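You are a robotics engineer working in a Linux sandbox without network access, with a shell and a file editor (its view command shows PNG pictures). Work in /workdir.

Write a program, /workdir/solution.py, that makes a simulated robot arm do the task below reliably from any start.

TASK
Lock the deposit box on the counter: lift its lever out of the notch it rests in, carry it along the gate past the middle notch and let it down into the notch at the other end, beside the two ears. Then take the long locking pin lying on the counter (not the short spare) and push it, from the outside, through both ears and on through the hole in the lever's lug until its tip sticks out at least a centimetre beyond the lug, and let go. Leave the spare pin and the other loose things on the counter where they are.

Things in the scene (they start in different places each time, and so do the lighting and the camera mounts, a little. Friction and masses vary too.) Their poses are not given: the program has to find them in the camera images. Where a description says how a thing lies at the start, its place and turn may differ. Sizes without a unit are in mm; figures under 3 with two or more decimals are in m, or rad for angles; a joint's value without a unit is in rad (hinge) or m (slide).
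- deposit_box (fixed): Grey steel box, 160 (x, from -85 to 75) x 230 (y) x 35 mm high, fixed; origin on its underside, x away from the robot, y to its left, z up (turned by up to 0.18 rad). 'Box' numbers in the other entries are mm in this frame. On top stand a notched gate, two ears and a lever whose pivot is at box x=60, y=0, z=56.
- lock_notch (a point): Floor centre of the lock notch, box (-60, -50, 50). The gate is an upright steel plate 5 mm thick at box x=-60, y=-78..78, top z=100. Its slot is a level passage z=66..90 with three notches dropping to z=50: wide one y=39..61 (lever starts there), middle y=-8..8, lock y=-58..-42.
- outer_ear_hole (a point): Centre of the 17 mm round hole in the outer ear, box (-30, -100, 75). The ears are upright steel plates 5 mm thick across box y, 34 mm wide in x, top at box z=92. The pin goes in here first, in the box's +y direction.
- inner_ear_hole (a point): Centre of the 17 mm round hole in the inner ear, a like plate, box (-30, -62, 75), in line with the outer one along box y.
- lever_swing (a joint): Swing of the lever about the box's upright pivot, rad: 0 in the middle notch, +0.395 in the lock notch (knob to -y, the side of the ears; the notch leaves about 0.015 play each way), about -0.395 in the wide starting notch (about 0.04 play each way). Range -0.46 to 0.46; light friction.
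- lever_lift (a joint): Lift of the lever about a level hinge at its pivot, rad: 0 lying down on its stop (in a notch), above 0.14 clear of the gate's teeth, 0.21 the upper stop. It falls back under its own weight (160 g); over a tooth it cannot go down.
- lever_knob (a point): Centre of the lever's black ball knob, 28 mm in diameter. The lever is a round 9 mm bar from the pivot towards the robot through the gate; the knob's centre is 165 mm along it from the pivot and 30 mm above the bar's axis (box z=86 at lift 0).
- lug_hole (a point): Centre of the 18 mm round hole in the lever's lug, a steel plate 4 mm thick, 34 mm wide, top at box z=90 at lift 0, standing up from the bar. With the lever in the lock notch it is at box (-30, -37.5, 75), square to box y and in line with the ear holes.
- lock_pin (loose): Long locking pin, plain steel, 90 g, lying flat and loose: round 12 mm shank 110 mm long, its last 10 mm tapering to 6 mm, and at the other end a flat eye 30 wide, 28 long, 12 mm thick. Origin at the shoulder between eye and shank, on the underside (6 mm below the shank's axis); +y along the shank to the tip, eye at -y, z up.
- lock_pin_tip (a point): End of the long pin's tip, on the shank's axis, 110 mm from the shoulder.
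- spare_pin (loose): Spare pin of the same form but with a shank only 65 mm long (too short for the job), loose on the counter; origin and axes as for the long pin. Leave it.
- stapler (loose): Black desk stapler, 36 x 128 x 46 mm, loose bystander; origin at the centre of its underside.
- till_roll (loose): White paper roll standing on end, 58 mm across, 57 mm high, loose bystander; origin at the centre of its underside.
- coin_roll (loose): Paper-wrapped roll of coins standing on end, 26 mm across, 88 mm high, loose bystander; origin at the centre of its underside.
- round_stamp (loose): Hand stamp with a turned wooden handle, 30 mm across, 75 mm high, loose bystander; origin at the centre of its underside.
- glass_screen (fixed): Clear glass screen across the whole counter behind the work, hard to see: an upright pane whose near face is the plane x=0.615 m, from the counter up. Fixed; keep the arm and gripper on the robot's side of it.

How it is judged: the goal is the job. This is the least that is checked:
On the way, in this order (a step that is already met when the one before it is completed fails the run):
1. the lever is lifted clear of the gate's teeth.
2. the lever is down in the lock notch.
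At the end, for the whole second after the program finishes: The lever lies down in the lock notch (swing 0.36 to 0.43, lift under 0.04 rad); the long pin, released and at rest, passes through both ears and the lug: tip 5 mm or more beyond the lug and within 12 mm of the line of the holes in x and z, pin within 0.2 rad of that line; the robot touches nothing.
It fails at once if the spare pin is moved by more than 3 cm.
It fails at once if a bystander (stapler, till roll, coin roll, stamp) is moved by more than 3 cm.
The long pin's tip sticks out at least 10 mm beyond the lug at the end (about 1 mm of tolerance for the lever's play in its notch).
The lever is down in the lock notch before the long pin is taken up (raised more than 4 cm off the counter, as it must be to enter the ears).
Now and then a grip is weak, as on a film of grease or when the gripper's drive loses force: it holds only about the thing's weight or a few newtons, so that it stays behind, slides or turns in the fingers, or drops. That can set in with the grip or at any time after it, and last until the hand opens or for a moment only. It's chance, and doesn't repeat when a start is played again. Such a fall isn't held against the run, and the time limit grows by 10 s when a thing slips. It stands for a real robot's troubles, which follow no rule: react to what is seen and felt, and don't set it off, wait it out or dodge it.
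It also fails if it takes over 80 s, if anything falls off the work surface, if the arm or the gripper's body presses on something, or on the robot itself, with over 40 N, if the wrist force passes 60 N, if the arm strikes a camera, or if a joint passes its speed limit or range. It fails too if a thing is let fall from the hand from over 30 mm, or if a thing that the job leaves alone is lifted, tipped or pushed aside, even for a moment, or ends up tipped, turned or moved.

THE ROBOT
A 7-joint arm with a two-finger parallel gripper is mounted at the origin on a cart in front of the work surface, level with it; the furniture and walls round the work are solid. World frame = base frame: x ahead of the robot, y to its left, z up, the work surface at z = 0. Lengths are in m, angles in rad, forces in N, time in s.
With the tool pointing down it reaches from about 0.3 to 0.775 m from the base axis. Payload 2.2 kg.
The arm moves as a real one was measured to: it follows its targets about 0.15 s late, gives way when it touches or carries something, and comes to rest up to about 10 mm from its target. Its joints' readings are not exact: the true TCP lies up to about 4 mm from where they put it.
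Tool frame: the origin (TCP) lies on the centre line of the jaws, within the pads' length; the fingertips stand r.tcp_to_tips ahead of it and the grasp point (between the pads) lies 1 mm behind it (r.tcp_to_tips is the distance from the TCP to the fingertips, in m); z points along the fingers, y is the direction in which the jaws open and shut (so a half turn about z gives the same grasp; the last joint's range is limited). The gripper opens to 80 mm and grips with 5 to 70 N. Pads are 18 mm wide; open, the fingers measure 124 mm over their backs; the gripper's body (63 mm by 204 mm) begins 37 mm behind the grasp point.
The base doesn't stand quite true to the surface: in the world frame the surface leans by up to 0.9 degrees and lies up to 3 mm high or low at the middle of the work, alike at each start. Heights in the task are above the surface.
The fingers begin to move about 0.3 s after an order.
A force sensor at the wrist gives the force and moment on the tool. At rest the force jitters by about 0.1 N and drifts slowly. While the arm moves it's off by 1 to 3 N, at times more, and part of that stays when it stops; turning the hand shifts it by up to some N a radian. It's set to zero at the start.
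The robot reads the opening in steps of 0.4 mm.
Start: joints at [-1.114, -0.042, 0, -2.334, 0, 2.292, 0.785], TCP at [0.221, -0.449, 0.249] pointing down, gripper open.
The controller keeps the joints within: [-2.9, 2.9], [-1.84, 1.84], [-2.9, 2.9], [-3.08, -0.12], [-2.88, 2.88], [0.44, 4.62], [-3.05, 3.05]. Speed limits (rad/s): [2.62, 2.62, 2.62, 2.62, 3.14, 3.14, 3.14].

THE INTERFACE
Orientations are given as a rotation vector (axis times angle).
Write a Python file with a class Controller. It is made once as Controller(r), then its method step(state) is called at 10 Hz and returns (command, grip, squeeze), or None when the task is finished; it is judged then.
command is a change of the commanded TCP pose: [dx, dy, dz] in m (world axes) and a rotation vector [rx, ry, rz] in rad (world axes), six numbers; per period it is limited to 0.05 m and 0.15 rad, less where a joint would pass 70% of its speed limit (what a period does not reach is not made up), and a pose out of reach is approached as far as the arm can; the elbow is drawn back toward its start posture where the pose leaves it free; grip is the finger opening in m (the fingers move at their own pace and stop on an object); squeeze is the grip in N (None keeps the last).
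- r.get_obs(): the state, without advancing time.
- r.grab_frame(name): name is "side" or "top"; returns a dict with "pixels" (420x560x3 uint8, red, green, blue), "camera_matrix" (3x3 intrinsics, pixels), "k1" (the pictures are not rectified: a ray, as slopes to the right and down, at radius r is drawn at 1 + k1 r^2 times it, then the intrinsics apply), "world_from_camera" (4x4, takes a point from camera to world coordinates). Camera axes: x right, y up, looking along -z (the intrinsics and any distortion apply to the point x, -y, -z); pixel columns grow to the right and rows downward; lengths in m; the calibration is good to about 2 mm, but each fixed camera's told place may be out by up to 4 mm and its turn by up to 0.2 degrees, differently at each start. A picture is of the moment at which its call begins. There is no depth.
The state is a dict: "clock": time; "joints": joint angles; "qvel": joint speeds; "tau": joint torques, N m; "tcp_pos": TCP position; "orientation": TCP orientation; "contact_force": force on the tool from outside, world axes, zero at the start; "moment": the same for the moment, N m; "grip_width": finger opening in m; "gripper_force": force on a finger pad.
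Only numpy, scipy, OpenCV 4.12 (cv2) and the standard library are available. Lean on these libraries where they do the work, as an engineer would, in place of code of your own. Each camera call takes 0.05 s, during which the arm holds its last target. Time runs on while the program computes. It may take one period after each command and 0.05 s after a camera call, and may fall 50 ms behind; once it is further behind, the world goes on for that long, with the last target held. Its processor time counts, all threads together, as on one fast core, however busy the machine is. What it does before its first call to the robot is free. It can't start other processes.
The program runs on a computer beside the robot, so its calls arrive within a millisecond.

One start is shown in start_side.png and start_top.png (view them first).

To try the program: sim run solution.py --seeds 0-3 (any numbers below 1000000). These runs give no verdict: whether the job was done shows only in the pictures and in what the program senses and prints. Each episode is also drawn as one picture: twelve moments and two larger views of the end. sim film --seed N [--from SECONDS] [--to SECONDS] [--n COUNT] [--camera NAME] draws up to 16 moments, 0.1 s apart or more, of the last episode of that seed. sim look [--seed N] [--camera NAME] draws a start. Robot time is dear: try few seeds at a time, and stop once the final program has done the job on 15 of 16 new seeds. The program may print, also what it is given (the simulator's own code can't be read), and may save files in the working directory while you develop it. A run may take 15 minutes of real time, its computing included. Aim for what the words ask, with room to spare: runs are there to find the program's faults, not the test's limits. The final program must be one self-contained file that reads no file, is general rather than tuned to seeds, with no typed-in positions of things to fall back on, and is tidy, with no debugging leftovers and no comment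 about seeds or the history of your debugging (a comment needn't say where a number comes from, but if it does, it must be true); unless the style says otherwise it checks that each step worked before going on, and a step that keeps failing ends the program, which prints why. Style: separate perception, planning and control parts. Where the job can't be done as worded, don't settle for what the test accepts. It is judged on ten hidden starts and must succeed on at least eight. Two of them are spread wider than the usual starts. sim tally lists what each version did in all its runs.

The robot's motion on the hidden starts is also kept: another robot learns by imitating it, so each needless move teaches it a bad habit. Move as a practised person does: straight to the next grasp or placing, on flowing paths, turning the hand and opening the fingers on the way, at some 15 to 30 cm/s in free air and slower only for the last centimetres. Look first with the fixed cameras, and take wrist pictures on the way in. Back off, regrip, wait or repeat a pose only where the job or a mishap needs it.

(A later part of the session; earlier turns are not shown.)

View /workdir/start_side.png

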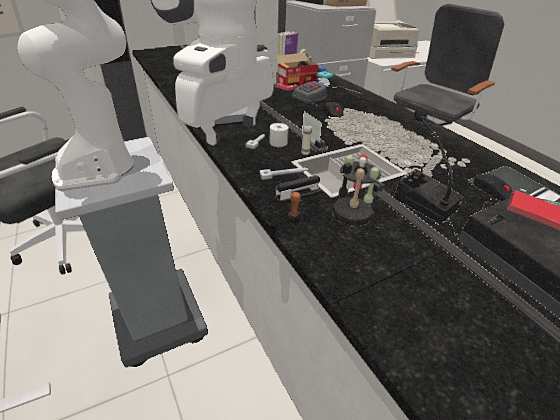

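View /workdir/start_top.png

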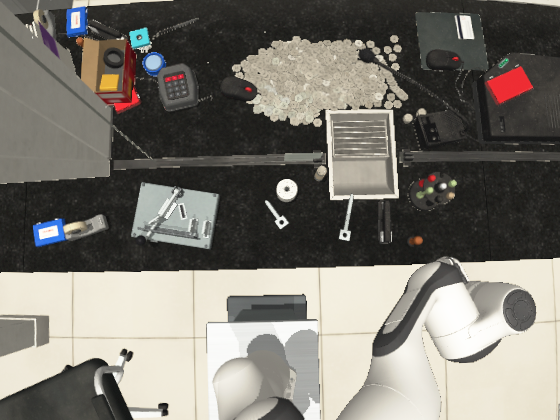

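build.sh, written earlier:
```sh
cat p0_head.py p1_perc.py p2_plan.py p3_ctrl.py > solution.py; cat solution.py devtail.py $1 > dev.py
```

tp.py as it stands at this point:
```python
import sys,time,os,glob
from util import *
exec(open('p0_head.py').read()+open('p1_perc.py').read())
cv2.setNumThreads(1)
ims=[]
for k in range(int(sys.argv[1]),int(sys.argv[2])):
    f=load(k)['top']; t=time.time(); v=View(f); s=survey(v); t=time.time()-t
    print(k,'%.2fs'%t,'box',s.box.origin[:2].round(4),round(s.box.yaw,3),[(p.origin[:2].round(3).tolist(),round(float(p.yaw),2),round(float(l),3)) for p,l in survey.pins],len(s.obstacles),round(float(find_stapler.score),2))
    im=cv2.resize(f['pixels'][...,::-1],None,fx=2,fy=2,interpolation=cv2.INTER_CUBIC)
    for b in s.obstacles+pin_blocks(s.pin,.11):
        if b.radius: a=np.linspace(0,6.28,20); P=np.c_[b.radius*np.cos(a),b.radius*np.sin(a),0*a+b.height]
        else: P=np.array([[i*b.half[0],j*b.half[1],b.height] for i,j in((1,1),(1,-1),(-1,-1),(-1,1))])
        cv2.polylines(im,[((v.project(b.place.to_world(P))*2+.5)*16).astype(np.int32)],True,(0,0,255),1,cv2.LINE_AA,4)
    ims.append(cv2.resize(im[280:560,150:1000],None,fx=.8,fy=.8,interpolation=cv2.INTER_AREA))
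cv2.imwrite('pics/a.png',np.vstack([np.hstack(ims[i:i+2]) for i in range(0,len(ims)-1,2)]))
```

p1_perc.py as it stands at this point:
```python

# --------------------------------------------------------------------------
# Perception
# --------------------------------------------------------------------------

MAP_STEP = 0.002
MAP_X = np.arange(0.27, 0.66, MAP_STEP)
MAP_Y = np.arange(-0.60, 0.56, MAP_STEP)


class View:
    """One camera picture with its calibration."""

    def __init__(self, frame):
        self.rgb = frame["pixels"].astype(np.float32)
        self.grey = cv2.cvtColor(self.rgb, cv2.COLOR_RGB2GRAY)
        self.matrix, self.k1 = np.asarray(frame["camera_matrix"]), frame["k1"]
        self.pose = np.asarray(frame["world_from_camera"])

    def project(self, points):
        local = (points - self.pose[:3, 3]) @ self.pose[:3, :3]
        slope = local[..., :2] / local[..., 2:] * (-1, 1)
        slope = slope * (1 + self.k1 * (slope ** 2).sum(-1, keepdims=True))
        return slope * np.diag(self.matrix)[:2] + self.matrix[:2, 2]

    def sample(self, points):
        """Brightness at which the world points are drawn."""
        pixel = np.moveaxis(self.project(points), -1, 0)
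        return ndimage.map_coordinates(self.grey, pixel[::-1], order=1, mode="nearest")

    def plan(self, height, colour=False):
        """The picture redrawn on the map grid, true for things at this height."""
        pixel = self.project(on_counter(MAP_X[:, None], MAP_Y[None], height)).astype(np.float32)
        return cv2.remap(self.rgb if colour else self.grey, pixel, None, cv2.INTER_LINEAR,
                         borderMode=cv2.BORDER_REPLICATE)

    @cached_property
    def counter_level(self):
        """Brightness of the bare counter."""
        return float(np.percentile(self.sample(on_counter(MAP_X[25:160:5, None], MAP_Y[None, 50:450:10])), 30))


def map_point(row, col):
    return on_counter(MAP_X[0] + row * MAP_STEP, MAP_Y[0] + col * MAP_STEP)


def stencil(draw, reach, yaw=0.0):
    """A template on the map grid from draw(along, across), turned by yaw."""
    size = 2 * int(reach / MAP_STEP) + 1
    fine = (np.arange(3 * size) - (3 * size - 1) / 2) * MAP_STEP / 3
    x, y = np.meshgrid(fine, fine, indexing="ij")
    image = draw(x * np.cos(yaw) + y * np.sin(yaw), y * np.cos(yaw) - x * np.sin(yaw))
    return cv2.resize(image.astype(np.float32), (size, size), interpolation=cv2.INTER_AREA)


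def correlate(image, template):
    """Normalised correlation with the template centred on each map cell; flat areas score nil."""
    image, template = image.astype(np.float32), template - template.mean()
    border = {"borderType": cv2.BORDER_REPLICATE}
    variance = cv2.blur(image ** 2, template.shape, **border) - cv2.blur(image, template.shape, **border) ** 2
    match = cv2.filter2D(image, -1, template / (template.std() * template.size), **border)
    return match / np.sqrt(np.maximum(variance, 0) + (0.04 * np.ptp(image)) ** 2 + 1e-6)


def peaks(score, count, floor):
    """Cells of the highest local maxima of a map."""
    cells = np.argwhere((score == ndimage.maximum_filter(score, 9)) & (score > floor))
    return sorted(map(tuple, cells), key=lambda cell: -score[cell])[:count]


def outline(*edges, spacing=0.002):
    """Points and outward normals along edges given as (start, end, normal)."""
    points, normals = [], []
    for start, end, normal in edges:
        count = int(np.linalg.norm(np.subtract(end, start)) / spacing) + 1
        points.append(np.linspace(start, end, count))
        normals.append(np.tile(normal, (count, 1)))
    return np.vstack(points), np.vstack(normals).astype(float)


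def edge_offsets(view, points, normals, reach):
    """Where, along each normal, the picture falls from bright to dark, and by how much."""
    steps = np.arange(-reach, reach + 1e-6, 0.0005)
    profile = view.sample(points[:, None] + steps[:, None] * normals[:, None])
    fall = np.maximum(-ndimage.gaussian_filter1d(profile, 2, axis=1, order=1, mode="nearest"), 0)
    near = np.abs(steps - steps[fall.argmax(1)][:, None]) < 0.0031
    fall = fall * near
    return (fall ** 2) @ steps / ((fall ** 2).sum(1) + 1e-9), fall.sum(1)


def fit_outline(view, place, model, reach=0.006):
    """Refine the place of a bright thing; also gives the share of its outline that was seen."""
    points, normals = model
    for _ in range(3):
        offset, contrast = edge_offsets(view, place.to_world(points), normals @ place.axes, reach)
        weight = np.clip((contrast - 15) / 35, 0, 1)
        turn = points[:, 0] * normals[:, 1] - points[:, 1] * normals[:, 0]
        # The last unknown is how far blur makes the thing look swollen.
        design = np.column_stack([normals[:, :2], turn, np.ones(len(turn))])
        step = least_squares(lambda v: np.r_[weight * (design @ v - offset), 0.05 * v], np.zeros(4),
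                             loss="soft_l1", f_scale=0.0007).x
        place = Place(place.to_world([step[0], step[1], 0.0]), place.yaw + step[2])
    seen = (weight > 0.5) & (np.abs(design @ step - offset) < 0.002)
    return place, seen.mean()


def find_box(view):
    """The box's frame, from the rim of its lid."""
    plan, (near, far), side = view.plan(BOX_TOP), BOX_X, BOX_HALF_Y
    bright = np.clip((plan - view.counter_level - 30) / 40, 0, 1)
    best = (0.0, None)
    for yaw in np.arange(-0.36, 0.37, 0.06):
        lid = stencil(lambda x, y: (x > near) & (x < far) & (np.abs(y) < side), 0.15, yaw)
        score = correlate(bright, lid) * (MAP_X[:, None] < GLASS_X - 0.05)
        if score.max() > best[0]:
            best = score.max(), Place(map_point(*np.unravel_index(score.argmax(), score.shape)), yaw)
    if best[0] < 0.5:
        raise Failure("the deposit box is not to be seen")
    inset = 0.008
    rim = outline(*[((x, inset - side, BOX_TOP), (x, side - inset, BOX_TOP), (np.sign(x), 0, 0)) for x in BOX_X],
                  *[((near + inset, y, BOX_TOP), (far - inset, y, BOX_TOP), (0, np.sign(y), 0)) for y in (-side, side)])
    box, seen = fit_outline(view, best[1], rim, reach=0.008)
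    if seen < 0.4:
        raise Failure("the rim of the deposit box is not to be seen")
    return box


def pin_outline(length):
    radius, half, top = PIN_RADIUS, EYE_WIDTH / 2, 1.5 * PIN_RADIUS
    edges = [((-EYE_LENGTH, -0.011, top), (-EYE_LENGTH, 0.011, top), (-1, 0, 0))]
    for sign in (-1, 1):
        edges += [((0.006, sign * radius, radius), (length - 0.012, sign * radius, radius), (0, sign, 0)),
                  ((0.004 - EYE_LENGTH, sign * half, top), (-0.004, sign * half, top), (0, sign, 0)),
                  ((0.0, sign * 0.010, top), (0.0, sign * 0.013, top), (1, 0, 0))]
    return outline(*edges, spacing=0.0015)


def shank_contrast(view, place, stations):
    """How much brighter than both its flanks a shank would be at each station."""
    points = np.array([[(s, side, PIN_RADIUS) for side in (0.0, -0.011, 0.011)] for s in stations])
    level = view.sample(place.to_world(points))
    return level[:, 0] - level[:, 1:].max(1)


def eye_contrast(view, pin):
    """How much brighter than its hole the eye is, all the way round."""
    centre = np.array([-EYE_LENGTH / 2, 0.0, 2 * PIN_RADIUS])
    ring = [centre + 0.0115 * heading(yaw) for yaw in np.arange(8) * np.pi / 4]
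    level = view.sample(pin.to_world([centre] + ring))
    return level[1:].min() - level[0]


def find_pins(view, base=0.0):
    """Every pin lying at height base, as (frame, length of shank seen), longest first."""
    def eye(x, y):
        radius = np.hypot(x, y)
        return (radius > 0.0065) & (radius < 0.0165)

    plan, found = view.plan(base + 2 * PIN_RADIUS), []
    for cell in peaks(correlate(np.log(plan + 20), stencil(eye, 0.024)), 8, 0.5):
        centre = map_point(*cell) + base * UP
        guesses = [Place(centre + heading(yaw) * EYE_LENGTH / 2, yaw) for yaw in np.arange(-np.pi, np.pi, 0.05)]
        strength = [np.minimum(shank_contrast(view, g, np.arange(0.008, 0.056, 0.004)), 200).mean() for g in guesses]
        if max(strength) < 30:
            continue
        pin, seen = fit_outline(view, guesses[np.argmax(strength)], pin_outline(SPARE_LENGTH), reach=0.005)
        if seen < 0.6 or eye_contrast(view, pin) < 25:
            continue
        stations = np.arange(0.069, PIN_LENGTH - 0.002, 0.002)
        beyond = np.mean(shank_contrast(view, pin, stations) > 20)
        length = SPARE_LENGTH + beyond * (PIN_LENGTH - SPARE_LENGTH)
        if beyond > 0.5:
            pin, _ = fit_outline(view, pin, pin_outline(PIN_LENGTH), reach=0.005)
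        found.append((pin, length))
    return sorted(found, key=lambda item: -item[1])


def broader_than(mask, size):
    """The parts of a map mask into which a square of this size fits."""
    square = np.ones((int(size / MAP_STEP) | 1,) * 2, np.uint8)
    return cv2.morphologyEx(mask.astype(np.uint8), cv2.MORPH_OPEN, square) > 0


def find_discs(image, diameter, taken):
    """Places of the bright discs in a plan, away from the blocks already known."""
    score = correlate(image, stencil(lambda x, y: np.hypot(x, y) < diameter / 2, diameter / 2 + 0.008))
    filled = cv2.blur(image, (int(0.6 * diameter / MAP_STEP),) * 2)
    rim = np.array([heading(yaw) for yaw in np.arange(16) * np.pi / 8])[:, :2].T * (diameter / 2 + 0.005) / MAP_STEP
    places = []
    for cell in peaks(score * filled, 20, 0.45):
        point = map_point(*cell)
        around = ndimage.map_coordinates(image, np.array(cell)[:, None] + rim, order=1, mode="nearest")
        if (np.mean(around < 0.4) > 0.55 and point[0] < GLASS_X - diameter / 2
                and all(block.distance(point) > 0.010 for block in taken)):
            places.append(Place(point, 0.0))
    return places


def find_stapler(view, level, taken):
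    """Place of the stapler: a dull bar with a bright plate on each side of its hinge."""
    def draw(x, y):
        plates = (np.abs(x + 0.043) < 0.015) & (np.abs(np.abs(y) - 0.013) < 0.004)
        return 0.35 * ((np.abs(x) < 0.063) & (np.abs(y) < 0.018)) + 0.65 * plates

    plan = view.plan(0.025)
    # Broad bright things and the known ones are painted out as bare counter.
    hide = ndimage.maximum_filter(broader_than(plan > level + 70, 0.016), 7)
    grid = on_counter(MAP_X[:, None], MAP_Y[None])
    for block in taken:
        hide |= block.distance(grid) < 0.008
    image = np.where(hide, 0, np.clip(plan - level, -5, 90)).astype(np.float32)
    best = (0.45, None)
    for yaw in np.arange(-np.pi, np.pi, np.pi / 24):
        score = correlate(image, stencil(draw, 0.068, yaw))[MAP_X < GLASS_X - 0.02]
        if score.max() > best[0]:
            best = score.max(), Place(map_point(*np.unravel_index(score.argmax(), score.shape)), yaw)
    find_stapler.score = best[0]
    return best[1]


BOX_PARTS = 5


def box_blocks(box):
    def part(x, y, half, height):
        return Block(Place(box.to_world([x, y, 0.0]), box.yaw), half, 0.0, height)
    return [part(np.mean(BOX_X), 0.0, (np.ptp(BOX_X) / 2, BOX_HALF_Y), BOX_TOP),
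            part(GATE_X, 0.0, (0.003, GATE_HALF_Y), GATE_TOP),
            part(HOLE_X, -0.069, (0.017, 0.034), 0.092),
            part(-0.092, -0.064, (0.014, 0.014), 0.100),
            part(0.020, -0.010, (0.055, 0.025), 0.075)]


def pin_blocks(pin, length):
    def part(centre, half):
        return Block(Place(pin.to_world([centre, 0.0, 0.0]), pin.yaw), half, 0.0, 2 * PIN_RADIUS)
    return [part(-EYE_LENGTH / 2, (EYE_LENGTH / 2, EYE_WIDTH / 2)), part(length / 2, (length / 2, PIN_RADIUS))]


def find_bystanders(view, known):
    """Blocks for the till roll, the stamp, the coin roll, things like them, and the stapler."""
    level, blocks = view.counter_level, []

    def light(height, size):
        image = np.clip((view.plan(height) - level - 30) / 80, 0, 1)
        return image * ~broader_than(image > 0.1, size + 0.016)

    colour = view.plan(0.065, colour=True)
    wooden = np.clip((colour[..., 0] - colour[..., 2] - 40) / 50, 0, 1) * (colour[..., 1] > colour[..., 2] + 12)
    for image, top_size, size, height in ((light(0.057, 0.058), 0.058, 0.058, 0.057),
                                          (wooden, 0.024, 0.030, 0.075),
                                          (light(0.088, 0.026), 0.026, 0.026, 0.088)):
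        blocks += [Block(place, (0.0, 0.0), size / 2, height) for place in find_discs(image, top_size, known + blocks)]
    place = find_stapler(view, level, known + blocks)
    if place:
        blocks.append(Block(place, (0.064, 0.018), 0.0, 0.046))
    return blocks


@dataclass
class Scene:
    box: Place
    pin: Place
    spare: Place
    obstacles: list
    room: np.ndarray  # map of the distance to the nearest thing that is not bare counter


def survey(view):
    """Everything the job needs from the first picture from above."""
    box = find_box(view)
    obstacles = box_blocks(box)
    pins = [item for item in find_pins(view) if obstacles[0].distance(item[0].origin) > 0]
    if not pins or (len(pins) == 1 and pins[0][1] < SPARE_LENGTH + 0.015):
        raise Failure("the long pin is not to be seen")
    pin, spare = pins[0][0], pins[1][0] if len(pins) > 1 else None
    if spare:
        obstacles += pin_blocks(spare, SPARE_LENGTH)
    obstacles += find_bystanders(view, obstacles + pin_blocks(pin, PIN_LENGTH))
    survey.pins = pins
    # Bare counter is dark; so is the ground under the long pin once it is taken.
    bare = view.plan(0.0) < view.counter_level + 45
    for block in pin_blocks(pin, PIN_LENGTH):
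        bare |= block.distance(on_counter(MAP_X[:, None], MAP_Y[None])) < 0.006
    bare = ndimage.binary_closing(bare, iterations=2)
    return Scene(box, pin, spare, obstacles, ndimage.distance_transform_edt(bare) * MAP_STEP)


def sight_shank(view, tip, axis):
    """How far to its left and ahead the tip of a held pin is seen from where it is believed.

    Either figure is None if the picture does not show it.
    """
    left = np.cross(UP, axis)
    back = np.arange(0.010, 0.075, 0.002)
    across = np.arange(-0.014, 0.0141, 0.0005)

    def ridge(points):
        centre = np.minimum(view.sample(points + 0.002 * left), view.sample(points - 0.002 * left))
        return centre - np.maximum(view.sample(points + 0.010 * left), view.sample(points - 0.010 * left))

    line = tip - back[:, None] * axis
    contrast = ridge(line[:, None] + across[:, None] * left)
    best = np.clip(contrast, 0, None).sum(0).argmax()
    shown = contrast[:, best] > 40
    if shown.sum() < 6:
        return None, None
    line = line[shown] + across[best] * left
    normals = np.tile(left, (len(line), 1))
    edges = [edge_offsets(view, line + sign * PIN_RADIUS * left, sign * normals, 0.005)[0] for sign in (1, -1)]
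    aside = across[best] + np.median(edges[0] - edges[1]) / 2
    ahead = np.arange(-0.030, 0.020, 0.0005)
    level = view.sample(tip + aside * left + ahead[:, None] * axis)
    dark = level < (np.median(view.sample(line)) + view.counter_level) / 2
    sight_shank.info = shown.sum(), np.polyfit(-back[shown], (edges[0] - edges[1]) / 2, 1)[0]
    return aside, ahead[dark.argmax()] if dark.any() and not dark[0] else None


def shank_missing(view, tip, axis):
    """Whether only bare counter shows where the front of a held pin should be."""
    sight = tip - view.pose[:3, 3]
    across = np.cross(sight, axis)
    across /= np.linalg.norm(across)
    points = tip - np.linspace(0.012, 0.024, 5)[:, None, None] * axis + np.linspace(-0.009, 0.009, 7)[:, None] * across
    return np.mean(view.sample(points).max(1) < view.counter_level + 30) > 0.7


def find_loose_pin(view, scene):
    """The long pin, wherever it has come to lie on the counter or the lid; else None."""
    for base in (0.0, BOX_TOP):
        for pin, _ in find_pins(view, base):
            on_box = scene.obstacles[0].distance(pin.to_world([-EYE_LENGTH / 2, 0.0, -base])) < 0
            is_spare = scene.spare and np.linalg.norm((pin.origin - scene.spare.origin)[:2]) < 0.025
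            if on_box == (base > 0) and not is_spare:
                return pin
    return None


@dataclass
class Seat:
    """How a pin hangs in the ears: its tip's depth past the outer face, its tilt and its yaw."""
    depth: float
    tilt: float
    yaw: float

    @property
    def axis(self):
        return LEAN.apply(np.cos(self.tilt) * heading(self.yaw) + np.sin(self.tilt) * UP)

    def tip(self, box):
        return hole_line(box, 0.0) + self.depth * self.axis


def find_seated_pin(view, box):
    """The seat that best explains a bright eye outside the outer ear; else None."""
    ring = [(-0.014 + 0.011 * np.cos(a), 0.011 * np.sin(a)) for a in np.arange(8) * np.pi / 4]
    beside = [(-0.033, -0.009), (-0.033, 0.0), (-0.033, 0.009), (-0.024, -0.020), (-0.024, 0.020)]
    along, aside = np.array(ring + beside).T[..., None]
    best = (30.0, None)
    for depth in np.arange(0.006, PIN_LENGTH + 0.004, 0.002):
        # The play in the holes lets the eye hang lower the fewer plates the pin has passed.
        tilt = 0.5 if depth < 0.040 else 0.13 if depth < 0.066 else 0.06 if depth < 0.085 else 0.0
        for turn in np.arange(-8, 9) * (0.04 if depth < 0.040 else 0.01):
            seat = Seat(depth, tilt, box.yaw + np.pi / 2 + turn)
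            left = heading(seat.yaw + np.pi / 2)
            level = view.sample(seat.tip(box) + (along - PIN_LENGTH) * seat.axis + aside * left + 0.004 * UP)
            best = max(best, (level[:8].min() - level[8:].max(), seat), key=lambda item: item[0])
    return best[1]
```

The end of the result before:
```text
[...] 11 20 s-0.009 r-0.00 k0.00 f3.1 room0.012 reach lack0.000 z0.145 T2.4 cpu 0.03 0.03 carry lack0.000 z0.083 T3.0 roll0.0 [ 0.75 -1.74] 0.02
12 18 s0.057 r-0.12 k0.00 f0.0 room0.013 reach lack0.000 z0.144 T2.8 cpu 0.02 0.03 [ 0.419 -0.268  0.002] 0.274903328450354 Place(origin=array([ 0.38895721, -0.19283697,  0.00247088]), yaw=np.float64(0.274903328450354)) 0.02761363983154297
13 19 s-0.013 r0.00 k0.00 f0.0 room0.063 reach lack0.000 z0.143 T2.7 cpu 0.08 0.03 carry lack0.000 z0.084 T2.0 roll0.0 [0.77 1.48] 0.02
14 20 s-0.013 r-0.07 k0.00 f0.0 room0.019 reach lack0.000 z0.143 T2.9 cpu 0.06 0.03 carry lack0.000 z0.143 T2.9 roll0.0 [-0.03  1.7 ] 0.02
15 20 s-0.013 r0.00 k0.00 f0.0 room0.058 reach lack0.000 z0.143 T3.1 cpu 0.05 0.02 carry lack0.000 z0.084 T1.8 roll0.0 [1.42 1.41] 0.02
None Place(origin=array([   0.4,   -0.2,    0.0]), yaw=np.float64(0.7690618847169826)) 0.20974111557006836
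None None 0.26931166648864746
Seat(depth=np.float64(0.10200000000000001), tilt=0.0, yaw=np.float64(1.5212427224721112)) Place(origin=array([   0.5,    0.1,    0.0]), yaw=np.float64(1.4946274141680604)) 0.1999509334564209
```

```bash
cd /workdir; python3 - <<'E'
s=open('p1_perc.py').read()
s=s.replace('''            on_box = scene.obstacles[0].distance(pin.to_world([-EYE_LENGTH / 2, 0.0, -base])) < 0
''','''            eye_on_box, neck_on_box = scene.obstacles[0].distance(pin.to_world([[-0.014, 0, -base], [0.03, 0, -base]])) < 0
''').replace("if on_box == (base > 0) and not is_spare:","if eye_on_box == neck_on_box == (base > 0) and not is_spare:")
open('p1_perc.py','w').write(s)
E
sh build.sh; sim run dev.py --seeds 8-11
```

```text
seed 8: ran (28.32 s, 1.02 s of it while the program computed)
  peaks (forces smoothed over 0.04 s; joint_speed as a share of its limit): {'wrist_N': 13.35, 'joint_speed': 0.39}
  printed:
    log 4
    lever 0.3935424737064887 0.01536346612395858
    grasp Grasp(station=np.float64(0.071), roll=-0.0, skew=-0.3, flip=3.141592653589793) [0.01251936]
    lay Place(origin=array([ 0.40266171, -0.00789018,  0.00396081]), yaw=np.float64(-1.57074264971092)) 0.03839348238709576
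    grasp Grasp(station=-0.013, roll=-0.0, skew=0.0, flip=3.141592653589793) [0.03708091]
    carry 0.0 0.0 0.08483833072788026
    seen None None 0 [-0.0323574  -0.13909465  0.07236006]
    end None
    found Seat(depth=np.float64(0.10600000000000001), tilt=0.0, yaw=np.float64(1.6029360472654255))
    The box is locked.
seed 9: ran (42.96 s, 1.26 s of it while the program computed)
  peaks (forces smoothed over 0.04 s; joint_speed as a share of its limit): {'wrist_N': 20.42, 'joint_speed': 0.36}
  printed:
    log 5
    lever 0.3957026477369925 0.013682780460570363
    grasp Grasp(station=-0.013, roll=-0.07, skew=0.0, flip=0.0) [0.016955]
    carry 0.0 0.0 0.11313660779689039
    seen None None 0 [-0.03359511 -0.14295634  0.07594165]
    stopped is blocked -1.2701998341552168e-05
    end Seat(depth=np.float64(0.034), tilt=0.5, yaw=np.float64(1.9876024423475662))
    The pin is not deep enough; pushing it further.
    found Place(origin=array([0.51310501, 0.02519758, 0.00494767]), yaw=np.float64(1.7406342907771395))
    grasp Grasp(station=np.float64(0.056999999999999995), roll=-0.12, skew=0.0, flip=0.0) [0.01243995]
    The fingers missed the pin.
    found Place(origin=array([0.51458043, 0.02532148, 0.00495385]), yaw=np.float64(1.6988565472147796))
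    grasp Grasp(station=np.float64(0.056999999999999995), roll=-0.12, skew=0.0, flip=0.0) [0.0090429]
    The fingers missed the pin.
    found Place(origin=array([0.51579368, 0.02502598, 0.00495517]), yaw=np.float64(1.6547529183122398))
    grasp Grasp(station=np.float64(0.056999999999999995), roll=-0.12, skew=0.0, flip=0.0) [0.00597501]
    The fingers missed the pin.
    Stopped: the pin could not be put through the lug.
seed 10: ran (20.63 s, 0.68 s of it while the program computed)
  peaks (forces smoothed over 0.04 s; joint_speed as a share of its limit): {'wrist_N': 11.94, 'joint_speed': 0.4}
  printed:
    log 2
    lever 0.3958652289448018 0.014882698935250694
    grasp Grasp(station=-0.013, roll=0.0, skew=0.0, flip=0.0) [0.0266607]
    carry 0.0 0.0 0.08248020380495172
    seen -0.0014190107445838781 0.007500000000000034 (np.int64(28), np.float64(-0.026349885056051472)) [-0.02701345 -0.13837124  0.07395186]
    end Seat(depth=np.float64(0.098), tilt=0.0, yaw=np.float64(1.361274529073865))
    The box is locked.
seed 11: ran (24.48 s, 0.93 s of it while the program computed)
  peaks (forces smoothed over 0.04 s; joint_speed as a share of its limit): {'wrist_N': 14.68, 'joint_speed': 0.36}
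  printed:
    log 3
    lever 0.3916619782170242 0.013249982055018586
    grasp Grasp(station=-0.009, roll=-0.0, skew=0.0, flip=3.141592653589793) [0.0122097]
    carry 0.0 0.0 0.08192439691667006
    seen None None 0 [-0.02857644 -0.14061039  0.07204105]
    stopped is blocked 0.004707838471351589
    end None
    found Seat(depth=np.float64(0.098), tilt=0.0, yaw=np.float64(1.359858207620031))
    The box is locked.
seed 8 drawn, picture: /workdir/pics/film_24_8.png
seed 9 drawn, picture: /workdir/pics/film_24_9.png
seed 10 drawn, picture: /workdir/pics/film_24_10.png
seed 11 drawn, picture: /workdir/pics/film_24_11.png
4 run
```

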